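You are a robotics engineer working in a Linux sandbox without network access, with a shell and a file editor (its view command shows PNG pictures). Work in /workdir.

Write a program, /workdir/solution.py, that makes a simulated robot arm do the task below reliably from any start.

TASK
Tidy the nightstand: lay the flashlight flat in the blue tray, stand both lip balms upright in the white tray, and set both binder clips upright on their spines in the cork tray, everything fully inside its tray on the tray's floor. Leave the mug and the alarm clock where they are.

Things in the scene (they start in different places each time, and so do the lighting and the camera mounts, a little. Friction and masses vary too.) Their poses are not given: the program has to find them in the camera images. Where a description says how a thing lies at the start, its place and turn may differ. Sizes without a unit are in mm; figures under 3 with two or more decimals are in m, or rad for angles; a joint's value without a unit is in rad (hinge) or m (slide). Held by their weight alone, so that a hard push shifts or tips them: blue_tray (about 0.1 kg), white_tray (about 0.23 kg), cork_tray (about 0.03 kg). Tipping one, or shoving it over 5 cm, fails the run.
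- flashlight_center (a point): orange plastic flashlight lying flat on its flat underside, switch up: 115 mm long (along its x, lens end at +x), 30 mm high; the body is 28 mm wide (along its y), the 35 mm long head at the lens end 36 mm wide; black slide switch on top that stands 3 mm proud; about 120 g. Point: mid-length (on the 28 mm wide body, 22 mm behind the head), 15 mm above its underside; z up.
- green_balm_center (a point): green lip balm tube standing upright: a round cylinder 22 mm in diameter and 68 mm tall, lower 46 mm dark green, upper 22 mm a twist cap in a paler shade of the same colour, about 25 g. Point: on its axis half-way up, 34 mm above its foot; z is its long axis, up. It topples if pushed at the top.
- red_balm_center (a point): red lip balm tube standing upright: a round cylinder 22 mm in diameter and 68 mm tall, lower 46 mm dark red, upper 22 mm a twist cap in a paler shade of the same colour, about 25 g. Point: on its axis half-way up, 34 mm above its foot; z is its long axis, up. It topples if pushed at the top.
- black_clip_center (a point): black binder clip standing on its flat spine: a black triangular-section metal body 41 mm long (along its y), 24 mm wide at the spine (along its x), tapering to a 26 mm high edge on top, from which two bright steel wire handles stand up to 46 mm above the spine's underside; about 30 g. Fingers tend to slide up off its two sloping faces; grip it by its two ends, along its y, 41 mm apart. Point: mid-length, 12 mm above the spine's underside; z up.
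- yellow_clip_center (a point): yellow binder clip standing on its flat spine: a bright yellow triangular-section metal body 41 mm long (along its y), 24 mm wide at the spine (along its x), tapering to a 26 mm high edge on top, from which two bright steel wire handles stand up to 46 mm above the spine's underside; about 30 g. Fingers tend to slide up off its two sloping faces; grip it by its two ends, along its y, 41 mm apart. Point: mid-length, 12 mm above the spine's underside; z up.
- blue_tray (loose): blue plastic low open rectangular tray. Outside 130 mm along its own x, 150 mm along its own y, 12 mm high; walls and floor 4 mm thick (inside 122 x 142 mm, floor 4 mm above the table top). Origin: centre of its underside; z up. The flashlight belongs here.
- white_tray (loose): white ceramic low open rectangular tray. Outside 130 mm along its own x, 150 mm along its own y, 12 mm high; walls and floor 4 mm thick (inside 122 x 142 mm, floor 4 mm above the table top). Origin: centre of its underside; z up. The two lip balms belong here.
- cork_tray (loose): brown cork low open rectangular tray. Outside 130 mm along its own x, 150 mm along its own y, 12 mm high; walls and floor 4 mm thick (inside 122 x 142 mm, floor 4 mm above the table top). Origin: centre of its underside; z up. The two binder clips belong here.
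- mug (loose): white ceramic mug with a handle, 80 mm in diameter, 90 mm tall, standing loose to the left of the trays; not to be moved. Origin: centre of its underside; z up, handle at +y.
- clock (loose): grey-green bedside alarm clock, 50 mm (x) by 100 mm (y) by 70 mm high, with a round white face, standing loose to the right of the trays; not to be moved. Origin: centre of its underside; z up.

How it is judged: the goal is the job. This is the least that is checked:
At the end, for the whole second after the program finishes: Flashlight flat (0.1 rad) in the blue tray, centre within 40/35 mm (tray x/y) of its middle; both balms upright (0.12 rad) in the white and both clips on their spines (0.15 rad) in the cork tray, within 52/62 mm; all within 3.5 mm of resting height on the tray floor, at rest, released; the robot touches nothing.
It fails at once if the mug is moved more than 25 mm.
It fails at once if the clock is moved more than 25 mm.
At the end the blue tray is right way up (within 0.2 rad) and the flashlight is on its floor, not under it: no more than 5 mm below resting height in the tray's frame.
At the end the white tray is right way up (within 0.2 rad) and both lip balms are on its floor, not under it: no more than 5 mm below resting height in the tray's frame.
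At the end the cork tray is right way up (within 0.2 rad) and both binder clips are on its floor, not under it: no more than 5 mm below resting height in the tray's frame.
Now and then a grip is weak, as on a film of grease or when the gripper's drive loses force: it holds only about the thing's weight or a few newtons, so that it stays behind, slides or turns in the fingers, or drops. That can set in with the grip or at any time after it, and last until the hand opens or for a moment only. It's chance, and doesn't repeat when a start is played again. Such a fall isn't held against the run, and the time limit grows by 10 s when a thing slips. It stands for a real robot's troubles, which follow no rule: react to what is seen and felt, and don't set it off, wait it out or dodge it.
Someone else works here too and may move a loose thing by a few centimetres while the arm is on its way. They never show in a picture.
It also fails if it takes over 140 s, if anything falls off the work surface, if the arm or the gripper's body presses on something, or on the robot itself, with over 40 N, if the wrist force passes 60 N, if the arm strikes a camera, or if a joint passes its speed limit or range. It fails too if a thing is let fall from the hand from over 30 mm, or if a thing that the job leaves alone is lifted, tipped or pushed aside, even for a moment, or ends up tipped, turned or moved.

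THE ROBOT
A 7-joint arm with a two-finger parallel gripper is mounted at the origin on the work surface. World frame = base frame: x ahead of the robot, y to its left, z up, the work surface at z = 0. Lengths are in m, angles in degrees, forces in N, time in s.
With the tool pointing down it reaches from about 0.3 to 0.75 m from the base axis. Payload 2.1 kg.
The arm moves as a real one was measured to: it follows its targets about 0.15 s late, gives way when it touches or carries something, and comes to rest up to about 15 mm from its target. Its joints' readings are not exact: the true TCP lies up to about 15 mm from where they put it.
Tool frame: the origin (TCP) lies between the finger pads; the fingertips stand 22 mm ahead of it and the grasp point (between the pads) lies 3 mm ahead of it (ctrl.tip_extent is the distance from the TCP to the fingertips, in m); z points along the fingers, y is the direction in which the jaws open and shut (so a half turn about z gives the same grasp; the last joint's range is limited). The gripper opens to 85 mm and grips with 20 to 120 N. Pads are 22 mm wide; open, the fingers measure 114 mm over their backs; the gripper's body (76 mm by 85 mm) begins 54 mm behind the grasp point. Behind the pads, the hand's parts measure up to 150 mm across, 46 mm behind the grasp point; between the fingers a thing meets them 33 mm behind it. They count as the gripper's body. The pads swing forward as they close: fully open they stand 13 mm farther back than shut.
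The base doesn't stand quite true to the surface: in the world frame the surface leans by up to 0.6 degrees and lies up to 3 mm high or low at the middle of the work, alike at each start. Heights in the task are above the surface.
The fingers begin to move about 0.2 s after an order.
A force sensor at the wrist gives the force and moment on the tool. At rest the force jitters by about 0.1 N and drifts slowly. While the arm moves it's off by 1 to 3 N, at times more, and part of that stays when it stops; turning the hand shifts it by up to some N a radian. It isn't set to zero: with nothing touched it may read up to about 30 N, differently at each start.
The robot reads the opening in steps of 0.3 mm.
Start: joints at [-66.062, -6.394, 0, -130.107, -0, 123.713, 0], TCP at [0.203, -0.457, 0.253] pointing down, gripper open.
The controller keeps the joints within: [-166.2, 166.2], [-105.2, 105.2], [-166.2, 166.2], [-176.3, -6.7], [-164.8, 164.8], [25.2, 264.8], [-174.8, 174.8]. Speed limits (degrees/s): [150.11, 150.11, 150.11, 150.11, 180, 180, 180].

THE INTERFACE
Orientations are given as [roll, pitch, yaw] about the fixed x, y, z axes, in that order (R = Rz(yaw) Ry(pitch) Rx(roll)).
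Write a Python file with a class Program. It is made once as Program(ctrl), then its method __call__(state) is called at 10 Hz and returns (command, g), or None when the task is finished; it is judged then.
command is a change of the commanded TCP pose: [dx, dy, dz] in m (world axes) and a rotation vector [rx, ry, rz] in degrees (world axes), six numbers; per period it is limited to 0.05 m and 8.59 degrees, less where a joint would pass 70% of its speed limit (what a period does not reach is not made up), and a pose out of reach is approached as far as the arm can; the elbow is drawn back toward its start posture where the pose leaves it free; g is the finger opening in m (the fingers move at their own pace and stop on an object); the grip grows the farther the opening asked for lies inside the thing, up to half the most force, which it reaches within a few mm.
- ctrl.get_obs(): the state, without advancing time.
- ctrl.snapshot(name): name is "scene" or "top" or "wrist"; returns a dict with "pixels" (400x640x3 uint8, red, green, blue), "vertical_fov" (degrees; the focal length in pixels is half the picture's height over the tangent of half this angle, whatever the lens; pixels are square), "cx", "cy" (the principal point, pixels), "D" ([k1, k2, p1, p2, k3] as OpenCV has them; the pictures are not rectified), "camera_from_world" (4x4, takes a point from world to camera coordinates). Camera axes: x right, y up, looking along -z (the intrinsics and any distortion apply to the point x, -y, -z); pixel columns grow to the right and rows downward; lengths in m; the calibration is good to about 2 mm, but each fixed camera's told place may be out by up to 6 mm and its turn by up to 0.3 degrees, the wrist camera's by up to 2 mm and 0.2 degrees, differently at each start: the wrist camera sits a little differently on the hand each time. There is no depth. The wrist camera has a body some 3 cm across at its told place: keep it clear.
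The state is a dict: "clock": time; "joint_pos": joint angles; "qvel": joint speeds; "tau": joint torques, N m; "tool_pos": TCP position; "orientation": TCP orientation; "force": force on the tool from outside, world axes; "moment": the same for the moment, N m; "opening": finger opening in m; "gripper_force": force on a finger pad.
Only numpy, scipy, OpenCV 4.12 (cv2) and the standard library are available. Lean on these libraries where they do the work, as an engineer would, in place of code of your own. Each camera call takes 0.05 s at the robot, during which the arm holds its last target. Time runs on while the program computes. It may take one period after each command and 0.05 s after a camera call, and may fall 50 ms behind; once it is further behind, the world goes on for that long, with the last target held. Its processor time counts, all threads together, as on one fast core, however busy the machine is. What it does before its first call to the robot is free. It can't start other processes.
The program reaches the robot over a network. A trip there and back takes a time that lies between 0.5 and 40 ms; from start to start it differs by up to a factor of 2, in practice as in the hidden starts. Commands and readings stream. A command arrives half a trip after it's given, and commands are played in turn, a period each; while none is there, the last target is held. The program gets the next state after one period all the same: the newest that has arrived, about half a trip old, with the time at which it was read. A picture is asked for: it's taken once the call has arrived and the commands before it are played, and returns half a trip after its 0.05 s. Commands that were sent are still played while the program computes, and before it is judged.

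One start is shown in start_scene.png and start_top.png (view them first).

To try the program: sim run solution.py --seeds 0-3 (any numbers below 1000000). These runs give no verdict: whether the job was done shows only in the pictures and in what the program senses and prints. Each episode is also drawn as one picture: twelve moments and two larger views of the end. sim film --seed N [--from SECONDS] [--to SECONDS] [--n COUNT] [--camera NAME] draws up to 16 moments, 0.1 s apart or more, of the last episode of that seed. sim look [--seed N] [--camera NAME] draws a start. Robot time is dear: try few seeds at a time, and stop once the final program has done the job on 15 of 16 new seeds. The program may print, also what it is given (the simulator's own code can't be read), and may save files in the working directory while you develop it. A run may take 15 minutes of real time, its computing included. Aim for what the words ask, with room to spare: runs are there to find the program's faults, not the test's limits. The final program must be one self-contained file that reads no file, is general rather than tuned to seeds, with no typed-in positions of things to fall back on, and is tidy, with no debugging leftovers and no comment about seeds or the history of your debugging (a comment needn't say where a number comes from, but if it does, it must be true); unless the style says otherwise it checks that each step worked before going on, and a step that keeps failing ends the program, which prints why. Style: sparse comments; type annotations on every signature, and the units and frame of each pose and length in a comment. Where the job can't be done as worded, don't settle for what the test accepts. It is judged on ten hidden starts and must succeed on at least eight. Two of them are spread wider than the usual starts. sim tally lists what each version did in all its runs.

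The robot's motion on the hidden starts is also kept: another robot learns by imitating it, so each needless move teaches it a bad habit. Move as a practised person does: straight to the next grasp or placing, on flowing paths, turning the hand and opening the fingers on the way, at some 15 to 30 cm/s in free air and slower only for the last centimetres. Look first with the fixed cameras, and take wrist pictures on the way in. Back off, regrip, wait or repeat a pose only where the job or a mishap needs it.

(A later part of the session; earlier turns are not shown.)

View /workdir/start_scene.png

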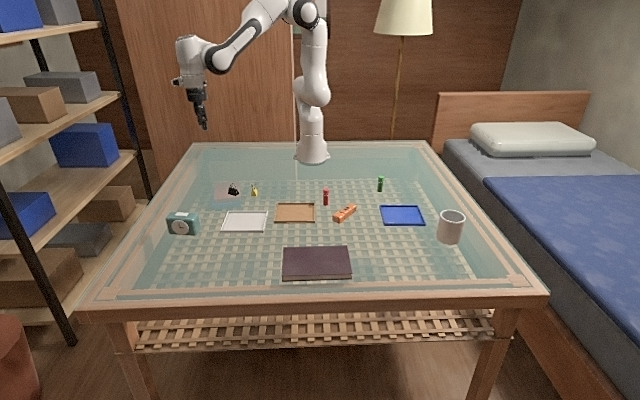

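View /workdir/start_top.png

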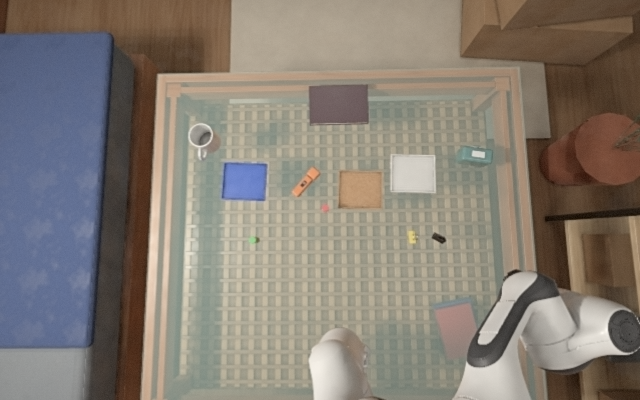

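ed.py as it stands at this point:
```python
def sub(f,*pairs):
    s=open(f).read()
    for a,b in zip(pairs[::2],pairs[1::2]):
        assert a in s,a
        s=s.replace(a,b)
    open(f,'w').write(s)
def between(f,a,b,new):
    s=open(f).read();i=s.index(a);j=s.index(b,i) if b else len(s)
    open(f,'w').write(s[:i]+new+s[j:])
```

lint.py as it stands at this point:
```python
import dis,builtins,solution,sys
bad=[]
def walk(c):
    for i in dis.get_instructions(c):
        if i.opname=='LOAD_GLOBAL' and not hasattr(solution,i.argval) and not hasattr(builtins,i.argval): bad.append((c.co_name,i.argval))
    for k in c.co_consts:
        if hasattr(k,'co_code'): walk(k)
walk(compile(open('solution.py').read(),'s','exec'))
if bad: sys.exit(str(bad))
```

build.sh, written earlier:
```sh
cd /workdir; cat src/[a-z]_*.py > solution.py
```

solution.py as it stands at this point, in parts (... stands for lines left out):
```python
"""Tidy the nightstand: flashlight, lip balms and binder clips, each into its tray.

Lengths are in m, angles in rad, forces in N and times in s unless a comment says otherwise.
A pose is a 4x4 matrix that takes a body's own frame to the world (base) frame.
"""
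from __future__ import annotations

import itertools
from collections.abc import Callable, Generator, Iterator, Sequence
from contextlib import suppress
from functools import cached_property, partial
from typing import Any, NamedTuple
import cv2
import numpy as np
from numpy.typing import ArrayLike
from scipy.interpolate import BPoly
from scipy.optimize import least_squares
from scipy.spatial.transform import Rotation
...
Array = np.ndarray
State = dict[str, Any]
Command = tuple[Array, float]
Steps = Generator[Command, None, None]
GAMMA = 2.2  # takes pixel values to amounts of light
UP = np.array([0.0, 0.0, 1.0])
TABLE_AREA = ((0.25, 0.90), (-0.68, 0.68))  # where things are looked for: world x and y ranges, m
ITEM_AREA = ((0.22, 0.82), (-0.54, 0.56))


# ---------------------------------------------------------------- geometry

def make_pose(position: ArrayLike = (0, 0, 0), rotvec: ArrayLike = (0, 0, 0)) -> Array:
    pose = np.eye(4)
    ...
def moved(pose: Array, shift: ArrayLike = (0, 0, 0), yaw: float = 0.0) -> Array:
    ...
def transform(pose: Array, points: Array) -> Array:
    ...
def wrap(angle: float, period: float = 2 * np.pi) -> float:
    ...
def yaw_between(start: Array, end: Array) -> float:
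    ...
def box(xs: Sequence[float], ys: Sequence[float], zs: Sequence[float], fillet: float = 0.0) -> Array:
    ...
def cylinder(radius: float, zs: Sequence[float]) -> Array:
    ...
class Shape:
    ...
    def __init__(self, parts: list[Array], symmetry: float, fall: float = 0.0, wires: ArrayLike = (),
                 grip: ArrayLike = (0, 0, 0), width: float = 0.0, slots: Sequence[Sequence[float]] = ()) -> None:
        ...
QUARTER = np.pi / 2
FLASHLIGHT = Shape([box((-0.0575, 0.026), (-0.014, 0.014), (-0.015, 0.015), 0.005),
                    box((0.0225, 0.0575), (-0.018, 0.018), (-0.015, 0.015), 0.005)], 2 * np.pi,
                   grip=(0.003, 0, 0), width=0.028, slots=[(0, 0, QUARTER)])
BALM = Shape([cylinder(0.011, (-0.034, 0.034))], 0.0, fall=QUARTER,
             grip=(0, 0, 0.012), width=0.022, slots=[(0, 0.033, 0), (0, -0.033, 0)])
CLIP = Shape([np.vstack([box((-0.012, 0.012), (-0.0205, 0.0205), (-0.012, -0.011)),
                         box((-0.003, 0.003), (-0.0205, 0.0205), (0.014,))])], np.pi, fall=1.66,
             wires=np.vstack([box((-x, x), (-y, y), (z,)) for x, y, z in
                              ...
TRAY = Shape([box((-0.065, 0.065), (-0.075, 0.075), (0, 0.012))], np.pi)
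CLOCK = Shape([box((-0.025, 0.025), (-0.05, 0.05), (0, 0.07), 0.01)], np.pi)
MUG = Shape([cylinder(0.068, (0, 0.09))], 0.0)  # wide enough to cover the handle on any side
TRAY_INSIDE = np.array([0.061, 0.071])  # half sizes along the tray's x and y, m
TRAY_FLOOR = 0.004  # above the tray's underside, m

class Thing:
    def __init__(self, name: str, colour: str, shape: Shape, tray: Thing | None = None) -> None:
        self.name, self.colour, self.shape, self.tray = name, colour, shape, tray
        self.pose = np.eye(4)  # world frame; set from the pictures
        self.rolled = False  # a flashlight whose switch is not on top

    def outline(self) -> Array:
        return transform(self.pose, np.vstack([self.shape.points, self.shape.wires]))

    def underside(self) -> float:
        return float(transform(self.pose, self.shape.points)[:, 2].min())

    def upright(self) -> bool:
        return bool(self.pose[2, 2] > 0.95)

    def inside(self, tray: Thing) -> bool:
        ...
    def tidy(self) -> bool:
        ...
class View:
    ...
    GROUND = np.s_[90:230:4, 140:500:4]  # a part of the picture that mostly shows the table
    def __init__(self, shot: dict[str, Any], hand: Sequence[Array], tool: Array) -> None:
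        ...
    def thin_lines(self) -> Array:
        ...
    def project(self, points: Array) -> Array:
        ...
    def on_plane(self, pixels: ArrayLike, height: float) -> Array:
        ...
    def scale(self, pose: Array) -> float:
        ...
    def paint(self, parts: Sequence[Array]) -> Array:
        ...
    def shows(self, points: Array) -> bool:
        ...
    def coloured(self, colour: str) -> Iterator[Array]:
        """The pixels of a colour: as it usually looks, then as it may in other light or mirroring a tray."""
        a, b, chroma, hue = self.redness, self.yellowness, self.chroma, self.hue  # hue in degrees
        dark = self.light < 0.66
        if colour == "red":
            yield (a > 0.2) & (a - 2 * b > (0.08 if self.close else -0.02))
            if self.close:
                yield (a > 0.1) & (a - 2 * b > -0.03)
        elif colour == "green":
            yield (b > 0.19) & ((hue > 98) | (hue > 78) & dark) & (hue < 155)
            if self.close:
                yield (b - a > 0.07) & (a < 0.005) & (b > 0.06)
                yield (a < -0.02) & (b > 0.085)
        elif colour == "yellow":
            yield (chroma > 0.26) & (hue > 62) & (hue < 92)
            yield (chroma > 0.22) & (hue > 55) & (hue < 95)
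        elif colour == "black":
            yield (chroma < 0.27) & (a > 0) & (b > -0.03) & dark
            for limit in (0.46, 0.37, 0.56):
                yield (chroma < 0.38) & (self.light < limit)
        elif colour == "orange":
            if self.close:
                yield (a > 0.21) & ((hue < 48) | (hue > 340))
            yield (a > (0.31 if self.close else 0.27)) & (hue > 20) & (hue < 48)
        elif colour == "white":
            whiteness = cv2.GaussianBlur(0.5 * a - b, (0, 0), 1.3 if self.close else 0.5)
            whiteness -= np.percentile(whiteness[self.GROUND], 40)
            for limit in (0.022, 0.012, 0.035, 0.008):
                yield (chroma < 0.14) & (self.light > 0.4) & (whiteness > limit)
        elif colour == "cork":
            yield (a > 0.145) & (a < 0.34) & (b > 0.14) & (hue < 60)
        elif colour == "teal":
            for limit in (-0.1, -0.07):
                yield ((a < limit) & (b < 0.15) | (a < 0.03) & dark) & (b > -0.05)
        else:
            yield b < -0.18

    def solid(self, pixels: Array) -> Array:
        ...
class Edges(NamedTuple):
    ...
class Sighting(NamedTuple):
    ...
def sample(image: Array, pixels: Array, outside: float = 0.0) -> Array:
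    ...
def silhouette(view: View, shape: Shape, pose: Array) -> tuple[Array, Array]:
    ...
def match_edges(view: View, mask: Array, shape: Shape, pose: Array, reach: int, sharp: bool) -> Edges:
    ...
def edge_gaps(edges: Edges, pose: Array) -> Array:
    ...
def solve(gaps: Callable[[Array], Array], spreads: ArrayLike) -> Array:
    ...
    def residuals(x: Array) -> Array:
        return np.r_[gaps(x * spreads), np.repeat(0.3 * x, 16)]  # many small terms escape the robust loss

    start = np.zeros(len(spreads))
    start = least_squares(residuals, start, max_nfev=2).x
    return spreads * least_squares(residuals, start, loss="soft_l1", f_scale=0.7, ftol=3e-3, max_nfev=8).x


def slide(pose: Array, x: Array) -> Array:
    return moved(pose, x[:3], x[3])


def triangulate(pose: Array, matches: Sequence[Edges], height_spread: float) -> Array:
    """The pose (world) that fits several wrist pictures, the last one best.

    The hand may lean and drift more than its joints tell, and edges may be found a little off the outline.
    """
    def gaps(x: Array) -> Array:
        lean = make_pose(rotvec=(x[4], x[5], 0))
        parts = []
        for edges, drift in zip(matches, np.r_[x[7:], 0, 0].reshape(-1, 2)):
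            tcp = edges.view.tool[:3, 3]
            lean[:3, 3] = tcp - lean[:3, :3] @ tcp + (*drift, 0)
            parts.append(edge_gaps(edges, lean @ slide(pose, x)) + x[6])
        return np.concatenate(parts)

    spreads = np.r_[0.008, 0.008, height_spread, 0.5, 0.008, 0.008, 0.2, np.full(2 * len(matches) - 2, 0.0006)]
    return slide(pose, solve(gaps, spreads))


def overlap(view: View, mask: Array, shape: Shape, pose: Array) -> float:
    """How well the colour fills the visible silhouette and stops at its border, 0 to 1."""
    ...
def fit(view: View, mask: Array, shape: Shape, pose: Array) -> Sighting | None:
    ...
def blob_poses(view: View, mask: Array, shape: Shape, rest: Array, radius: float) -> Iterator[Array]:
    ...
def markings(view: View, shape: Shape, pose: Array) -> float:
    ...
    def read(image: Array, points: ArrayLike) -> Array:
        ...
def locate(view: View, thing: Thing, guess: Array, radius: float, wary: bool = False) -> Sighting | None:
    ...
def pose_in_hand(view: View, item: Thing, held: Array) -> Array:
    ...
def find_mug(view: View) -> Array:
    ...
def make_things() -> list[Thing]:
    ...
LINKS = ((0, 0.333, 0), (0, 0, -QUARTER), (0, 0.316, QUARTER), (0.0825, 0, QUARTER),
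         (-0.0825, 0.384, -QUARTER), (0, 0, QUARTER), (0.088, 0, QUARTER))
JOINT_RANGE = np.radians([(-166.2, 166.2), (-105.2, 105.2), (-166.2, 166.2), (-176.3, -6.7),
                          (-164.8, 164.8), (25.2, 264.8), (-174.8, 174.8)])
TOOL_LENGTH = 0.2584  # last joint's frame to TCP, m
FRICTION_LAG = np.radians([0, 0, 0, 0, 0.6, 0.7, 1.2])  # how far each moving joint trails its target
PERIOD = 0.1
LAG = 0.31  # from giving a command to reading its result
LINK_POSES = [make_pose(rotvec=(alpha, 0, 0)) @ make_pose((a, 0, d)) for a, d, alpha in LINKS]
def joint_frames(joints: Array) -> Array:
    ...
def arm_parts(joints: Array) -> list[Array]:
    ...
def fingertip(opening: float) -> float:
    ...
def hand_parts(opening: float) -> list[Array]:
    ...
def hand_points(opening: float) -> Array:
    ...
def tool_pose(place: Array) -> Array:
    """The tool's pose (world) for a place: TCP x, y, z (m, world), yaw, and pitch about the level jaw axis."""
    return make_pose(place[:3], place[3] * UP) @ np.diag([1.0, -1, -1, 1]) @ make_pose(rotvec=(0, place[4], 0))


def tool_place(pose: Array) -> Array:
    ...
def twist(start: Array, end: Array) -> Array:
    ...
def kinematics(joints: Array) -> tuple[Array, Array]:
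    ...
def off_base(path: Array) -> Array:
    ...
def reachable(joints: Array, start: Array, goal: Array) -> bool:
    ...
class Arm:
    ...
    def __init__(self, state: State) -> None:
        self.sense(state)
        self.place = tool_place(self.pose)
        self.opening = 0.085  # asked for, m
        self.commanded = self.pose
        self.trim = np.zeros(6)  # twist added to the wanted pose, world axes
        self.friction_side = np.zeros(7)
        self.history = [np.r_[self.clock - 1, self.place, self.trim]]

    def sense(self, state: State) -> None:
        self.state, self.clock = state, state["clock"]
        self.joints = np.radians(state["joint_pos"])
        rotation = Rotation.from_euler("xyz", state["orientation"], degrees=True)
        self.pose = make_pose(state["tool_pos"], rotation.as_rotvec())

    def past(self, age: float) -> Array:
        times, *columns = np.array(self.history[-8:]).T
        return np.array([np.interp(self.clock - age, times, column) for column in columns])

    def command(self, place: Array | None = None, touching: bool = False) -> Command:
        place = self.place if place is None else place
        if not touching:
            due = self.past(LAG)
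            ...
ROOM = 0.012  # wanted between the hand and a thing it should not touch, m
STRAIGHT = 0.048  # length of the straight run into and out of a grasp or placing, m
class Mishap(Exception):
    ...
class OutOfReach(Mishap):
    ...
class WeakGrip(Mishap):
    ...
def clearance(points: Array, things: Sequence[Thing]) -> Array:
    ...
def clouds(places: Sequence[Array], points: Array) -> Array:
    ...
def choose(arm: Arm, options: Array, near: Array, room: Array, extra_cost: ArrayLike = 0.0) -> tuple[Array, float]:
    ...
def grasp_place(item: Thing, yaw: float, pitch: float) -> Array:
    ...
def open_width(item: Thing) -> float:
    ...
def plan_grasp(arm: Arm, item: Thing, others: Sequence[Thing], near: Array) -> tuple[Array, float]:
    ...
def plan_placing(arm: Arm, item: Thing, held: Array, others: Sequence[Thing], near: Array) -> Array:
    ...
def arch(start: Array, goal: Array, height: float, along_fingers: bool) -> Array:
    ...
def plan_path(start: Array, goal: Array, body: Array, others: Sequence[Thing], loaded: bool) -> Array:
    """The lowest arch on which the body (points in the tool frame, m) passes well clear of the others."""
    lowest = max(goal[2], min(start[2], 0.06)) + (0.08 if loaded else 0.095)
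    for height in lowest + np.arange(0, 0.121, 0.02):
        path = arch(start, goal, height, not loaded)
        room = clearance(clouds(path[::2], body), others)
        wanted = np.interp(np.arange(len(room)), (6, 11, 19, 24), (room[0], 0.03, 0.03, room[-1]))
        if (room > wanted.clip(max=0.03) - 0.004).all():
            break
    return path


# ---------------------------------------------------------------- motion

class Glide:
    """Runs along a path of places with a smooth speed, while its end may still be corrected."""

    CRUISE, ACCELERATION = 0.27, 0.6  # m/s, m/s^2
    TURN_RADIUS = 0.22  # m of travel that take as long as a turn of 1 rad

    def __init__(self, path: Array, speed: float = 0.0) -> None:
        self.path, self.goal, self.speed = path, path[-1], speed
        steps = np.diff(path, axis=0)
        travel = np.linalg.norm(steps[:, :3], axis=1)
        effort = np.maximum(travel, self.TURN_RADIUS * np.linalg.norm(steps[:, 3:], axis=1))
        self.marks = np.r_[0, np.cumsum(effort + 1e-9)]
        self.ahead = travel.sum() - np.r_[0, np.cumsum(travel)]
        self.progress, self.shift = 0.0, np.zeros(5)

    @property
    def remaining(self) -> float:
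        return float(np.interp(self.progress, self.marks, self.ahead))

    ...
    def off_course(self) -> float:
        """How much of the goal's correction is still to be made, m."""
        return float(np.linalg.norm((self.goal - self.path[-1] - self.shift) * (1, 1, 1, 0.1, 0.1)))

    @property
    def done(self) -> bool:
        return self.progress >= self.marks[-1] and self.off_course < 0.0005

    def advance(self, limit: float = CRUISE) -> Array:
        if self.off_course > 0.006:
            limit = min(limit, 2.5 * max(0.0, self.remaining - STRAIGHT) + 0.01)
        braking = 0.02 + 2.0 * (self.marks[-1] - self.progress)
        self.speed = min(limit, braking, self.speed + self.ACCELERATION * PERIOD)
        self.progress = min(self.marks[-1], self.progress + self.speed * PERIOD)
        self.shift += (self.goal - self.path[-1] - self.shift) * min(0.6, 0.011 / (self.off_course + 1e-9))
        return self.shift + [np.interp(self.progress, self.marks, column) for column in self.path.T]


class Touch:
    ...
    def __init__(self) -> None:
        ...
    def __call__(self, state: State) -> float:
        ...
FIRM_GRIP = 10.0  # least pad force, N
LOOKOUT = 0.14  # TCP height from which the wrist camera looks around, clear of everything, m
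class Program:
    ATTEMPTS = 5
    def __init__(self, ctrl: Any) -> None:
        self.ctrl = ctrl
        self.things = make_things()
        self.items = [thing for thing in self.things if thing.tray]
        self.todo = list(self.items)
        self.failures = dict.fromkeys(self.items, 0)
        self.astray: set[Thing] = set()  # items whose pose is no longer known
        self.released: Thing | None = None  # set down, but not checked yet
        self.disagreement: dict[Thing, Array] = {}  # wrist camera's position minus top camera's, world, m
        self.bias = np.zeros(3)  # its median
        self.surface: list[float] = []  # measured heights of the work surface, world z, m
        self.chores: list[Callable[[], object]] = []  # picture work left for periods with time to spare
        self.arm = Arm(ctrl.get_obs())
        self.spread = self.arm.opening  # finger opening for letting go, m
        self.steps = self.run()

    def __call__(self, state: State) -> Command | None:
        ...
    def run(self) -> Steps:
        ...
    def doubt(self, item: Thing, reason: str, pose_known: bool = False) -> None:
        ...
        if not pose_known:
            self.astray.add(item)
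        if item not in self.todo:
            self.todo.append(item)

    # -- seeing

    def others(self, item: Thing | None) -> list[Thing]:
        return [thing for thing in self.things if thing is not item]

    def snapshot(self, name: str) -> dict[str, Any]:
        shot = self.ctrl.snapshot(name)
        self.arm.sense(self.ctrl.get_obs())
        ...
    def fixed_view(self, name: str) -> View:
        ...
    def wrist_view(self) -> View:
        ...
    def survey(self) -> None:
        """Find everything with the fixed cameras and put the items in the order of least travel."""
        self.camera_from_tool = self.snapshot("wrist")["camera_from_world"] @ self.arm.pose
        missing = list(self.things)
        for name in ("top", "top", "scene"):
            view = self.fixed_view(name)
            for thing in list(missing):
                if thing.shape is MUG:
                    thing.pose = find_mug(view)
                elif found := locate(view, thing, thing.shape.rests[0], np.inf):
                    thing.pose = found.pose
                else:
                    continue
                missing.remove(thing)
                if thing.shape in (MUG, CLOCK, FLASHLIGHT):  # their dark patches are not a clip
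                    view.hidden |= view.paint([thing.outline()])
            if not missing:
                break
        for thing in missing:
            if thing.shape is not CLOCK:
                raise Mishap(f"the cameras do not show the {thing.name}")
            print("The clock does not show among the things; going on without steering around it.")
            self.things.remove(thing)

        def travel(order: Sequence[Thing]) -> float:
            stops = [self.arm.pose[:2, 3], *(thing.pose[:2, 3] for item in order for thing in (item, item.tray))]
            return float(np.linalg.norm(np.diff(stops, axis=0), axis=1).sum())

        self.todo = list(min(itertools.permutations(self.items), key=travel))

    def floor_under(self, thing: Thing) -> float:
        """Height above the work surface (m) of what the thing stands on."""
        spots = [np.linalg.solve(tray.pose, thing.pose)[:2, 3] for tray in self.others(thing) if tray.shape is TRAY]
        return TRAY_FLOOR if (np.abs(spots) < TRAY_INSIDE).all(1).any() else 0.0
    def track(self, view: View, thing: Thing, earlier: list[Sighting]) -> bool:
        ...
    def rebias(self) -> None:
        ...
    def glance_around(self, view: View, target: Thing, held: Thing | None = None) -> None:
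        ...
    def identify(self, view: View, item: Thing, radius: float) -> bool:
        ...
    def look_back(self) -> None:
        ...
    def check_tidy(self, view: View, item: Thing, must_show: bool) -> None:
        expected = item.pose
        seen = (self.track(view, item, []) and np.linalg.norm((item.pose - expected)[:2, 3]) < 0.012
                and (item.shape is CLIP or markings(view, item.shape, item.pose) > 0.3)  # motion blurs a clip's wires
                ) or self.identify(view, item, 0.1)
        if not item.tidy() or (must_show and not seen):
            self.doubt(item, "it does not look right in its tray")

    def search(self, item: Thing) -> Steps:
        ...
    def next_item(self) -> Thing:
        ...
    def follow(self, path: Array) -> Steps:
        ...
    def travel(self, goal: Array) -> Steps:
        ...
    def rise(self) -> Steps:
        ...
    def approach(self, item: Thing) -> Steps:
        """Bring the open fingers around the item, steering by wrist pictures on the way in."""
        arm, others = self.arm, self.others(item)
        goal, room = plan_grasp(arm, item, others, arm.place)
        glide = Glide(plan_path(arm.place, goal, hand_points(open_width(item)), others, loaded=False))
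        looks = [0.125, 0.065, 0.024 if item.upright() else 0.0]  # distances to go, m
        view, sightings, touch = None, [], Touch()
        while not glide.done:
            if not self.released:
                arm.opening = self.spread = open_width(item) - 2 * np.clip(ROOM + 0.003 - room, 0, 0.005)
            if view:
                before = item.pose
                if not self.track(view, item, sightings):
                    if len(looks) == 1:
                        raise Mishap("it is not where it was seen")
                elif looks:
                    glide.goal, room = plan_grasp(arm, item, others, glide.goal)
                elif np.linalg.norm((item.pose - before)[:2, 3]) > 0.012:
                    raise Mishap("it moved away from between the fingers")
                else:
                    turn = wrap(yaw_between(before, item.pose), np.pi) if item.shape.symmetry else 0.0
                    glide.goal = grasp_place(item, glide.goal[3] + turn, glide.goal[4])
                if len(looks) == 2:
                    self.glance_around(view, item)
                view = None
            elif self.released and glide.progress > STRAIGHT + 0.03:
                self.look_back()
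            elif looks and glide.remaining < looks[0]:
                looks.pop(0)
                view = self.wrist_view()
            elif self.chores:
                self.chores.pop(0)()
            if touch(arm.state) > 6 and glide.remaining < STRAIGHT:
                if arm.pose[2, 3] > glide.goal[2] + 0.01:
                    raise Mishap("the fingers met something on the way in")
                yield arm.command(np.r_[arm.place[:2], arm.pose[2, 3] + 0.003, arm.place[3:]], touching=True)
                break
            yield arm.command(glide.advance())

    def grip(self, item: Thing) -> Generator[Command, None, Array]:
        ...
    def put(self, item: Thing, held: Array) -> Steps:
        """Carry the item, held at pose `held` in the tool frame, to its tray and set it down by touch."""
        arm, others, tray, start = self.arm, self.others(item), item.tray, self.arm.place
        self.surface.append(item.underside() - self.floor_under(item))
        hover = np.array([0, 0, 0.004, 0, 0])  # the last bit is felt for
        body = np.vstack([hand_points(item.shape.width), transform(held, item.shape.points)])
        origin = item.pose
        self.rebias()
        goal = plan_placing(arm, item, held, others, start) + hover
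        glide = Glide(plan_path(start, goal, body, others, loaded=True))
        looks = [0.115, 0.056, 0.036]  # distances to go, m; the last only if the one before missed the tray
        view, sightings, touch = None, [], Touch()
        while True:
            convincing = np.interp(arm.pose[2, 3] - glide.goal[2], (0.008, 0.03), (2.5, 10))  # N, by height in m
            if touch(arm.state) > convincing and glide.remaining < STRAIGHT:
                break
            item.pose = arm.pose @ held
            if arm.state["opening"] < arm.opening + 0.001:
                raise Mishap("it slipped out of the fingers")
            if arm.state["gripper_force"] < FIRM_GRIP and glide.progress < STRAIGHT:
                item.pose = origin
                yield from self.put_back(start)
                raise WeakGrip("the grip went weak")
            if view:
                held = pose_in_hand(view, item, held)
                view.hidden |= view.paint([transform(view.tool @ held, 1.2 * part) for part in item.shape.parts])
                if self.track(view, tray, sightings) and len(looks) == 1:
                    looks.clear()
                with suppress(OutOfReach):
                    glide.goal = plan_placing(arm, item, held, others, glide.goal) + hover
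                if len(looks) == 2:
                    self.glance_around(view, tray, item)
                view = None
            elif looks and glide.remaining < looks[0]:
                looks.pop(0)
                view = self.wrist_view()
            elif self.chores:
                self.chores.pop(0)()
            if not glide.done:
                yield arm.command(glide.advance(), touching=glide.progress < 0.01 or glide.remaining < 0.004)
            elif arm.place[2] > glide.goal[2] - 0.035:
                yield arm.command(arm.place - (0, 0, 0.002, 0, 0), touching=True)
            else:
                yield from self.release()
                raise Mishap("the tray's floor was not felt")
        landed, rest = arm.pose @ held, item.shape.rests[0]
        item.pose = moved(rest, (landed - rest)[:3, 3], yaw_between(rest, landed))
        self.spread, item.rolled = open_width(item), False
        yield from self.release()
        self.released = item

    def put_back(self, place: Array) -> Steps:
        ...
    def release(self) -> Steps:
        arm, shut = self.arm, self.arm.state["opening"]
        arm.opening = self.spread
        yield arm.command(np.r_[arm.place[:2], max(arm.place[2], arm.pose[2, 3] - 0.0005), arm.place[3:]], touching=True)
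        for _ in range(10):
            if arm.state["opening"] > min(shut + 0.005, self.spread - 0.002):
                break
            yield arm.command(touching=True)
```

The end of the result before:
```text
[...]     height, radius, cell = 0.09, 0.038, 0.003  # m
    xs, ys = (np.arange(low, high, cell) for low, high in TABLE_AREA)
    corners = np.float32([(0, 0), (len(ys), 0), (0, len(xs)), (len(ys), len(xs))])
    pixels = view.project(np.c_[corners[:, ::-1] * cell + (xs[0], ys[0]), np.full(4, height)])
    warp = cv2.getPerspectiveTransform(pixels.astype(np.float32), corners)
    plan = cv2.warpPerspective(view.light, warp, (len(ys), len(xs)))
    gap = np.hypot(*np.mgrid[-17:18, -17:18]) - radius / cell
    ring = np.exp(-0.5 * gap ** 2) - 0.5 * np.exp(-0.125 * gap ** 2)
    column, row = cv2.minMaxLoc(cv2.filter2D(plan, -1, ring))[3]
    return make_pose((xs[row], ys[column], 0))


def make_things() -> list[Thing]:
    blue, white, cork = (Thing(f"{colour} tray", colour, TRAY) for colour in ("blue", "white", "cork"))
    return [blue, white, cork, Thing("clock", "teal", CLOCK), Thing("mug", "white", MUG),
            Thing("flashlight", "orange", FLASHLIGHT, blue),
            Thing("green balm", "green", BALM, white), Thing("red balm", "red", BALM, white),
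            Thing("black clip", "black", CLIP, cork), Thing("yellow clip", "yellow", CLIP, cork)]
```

```bash
cd /workdir; python3 - <<'E'
from ed import *
sub('src/a_vision.py','''to the world (base) frame.
''','''to the world (base) frame.
A place is a tool target: TCP x, y, z in the world frame, yaw, and pitch about the level jaw axis.
''','ITEM_AREA = ((0.22, 0.82), (-0.54, 0.56))','ITEM_AREA = ((0.22, 0.82), (-0.54, 0.56))  # the same for the items to be put away',
'''def slide(pose: Array, x: Array) -> Array:
''','''def slide(pose: Array, x: Array) -> Array:
    """The pose changed by the parameters x: a world shift (m) and a yaw (rad)."""
''','''    spreads = np.r_[0.008''','''    # Shift (m), yaw and lean (rad), edge offset (pixels), drift of each earlier picture (m); world axes.
    spreads = np.r_[0.008''','''        else:
            yield b < -0.18''','''        elif colour == "blue":
            yield b < -0.18''','''    def outline(self) -> Array:
''','''    def outline(self) -> Array:  # world points, m
''','''    def underside(self) -> float:
''','''    def underside(self) -> float:  # world z, m
''')
sub('src/b_robot.py','''"""The tool's pose (world) for a place: TCP x, y, z (m, world), yaw, and pitch about the level jaw axis."""''','''"""The tool's pose (world) at a place."""''','self.commanded = self.pose\n','self.commanded = self.pose  # the controller\'s target, world\n','''    def past(self, age: float) -> Array:
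''','''    def past(self, age: float) -> Array:
        """The place and trim that were commanded `age` seconds ago."""
''')
f='src/d_task.py'
sub(f,'path: Array, speed: float = 0.0) -> None','path: Array) -> None','path[-1], speed','path[-1], 0.0','''    def advance(self, limit: float = CRUISE) -> Array:
        if self.off_course > 0.006:
''','''    def advance(self) -> Array:
        limit = self.CRUISE
        if self.off_course > 0.006:  # line up before going in
''','''    def remaining(self) -> float:
''','''    def remaining(self) -> float:  # along the path, m
''','item: Thing | None) -> list','item: Thing) -> list','arm.pose[2, 3] + 0.003,','arm.pose[2, 3] + 0.006,',
'self.bias = np.zeros(3)  # its median','self.bias = np.zeros(3)  # its median in x and y, and the work surface\'s z, m\n        self.camera_from_tool = np.eye(4)  # tool frame to wrist camera; set from the first picture',
'''        yield arm.command(np.r_[arm.place[:2], max(arm.place[2], arm.pose[2, 3] - 0.0005), arm.place[3:]], touching=True)
''','''        eased = max(arm.place[2], arm.pose[2, 3] - 0.0005)  # TCP z at which the hand stops pressing, m
        yield arm.command(np.r_[arm.place[:2], eased, arm.place[3:]], touching=True)
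''','# the last bit is felt for','# the last bit (m) is felt for','def travel(order','def route_length(order','key=travel','key=route_length')
between(f,'        seen = (self.track','        if not item.tidy() or','''        in_place = self.track(view, item, []) and np.linalg.norm((item.pose - expected)[:2, 3]) < 0.012
        right_way_up = item.shape is CLIP or markings(view, item.shape, item.pose) > 0.3  # motion blurs a clip's wires
        seen = (in_place and right_way_up) or self.identify(view, item, 0.1)
''')
E
sh build.sh; python3 lint.py && awk 'length>120{print FNR}' solution.py; md5sum solution.py; sim run solution.py --seeds 100-105 | sed 's/(forces.*limit)//' | tee f1.txt
cat > fin.py <<'E'
import sys,re,cv2,numpy as np,subprocess
ims=[]
for s,f in re.findall(r'seed (\d+) drawn, picture: (\S+)',open(sys.argv[1]).read()):
    a=cv2.imread(f);r=np.hstack([cv2.resize(a[675:,:600][20:330,90:480],(352,280)),cv2.resize(a[675:,600:][85:225,150:490],None,fx=2,fy=2,interpolation=cv2.INTER_CUBIC),cv2.resize(a[450:675,900:][85:155,55:245],None,fx=4,fy=4,interpolation=cv2.INTER_CUBIC)])
    cv2.putText(r,s,(4,24),0,.8,(0,0,255),2);ims.append(r)
cv2.imwrite('m.png',np.vstack(ims))
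E
python3 fin.py f1.txt
```

View /workdir/m.png

```text
52cbe455dc4d394eb636b656c4ea5da9  solution.py
seed 100: ran (39.24 s, 0.2 s of it while the program computed)
  peaks : {'wrist_N': 8.69, 'joint_speed': 0.43}
  printed:
    Everything is in its tray.
seed 101: ran (43.83 s, 0.34 s of it while the program computed)
  peaks : {'wrist_N': 8.2, 'joint_speed': 0.45}
  printed:
    green balm: the grip went weak (try 1 of 5).
    Everything is in its tray.
seed 102: ran (38.89 s, 0.32 s of it while the program computed)
  peaks : {'wrist_N': 9.52, 'joint_speed': 0.48}; upsets: ['flashlight was moved 26 mm at 16.3 s']
  printed:
    yellow clip: the grip went weak (try 1 of 5).
    Everything is in its tray.
seed 103: ran (44.78 s, 0.33 s of it while the program computed)
  peaks : {'wrist_N': 9.6, 'joint_speed': 0.44}; upsets: ['flashlight was moved 18 mm at 1.0 s']
  printed:
    Everything is in its tray.
seed 104: ran (36.86 s, 0.47 s of it while the program computed)
  peaks : {'wrist_N': 9.82, 'joint_speed': 0.48}
  printed:
    Everything is in its tray.
seed 105: ran (38.77 s, 0.26 s of it while the program computed)
  peaks : {'wrist_N': 9.19, 'joint_speed': 0.49}; upsets: ['flashlight was moved 29 mm at 1.1 s']
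  printed:
    Everything is in its tray.
seed 100 drawn, picture: /workdir/pics/film_83_100.png
seed 101 drawn, picture: /workdir/pics/film_83_101.png
seed 102 drawn, picture: /workdir/pics/film_83_102.png
seed 103 drawn, picture: /workdir/pics/film_83_103.png
seed 104 drawn, picture: /workdir/pics/film_83_104.png
seed 105 drawn, picture: /workdir/pics/film_83_105.png
6 run
```

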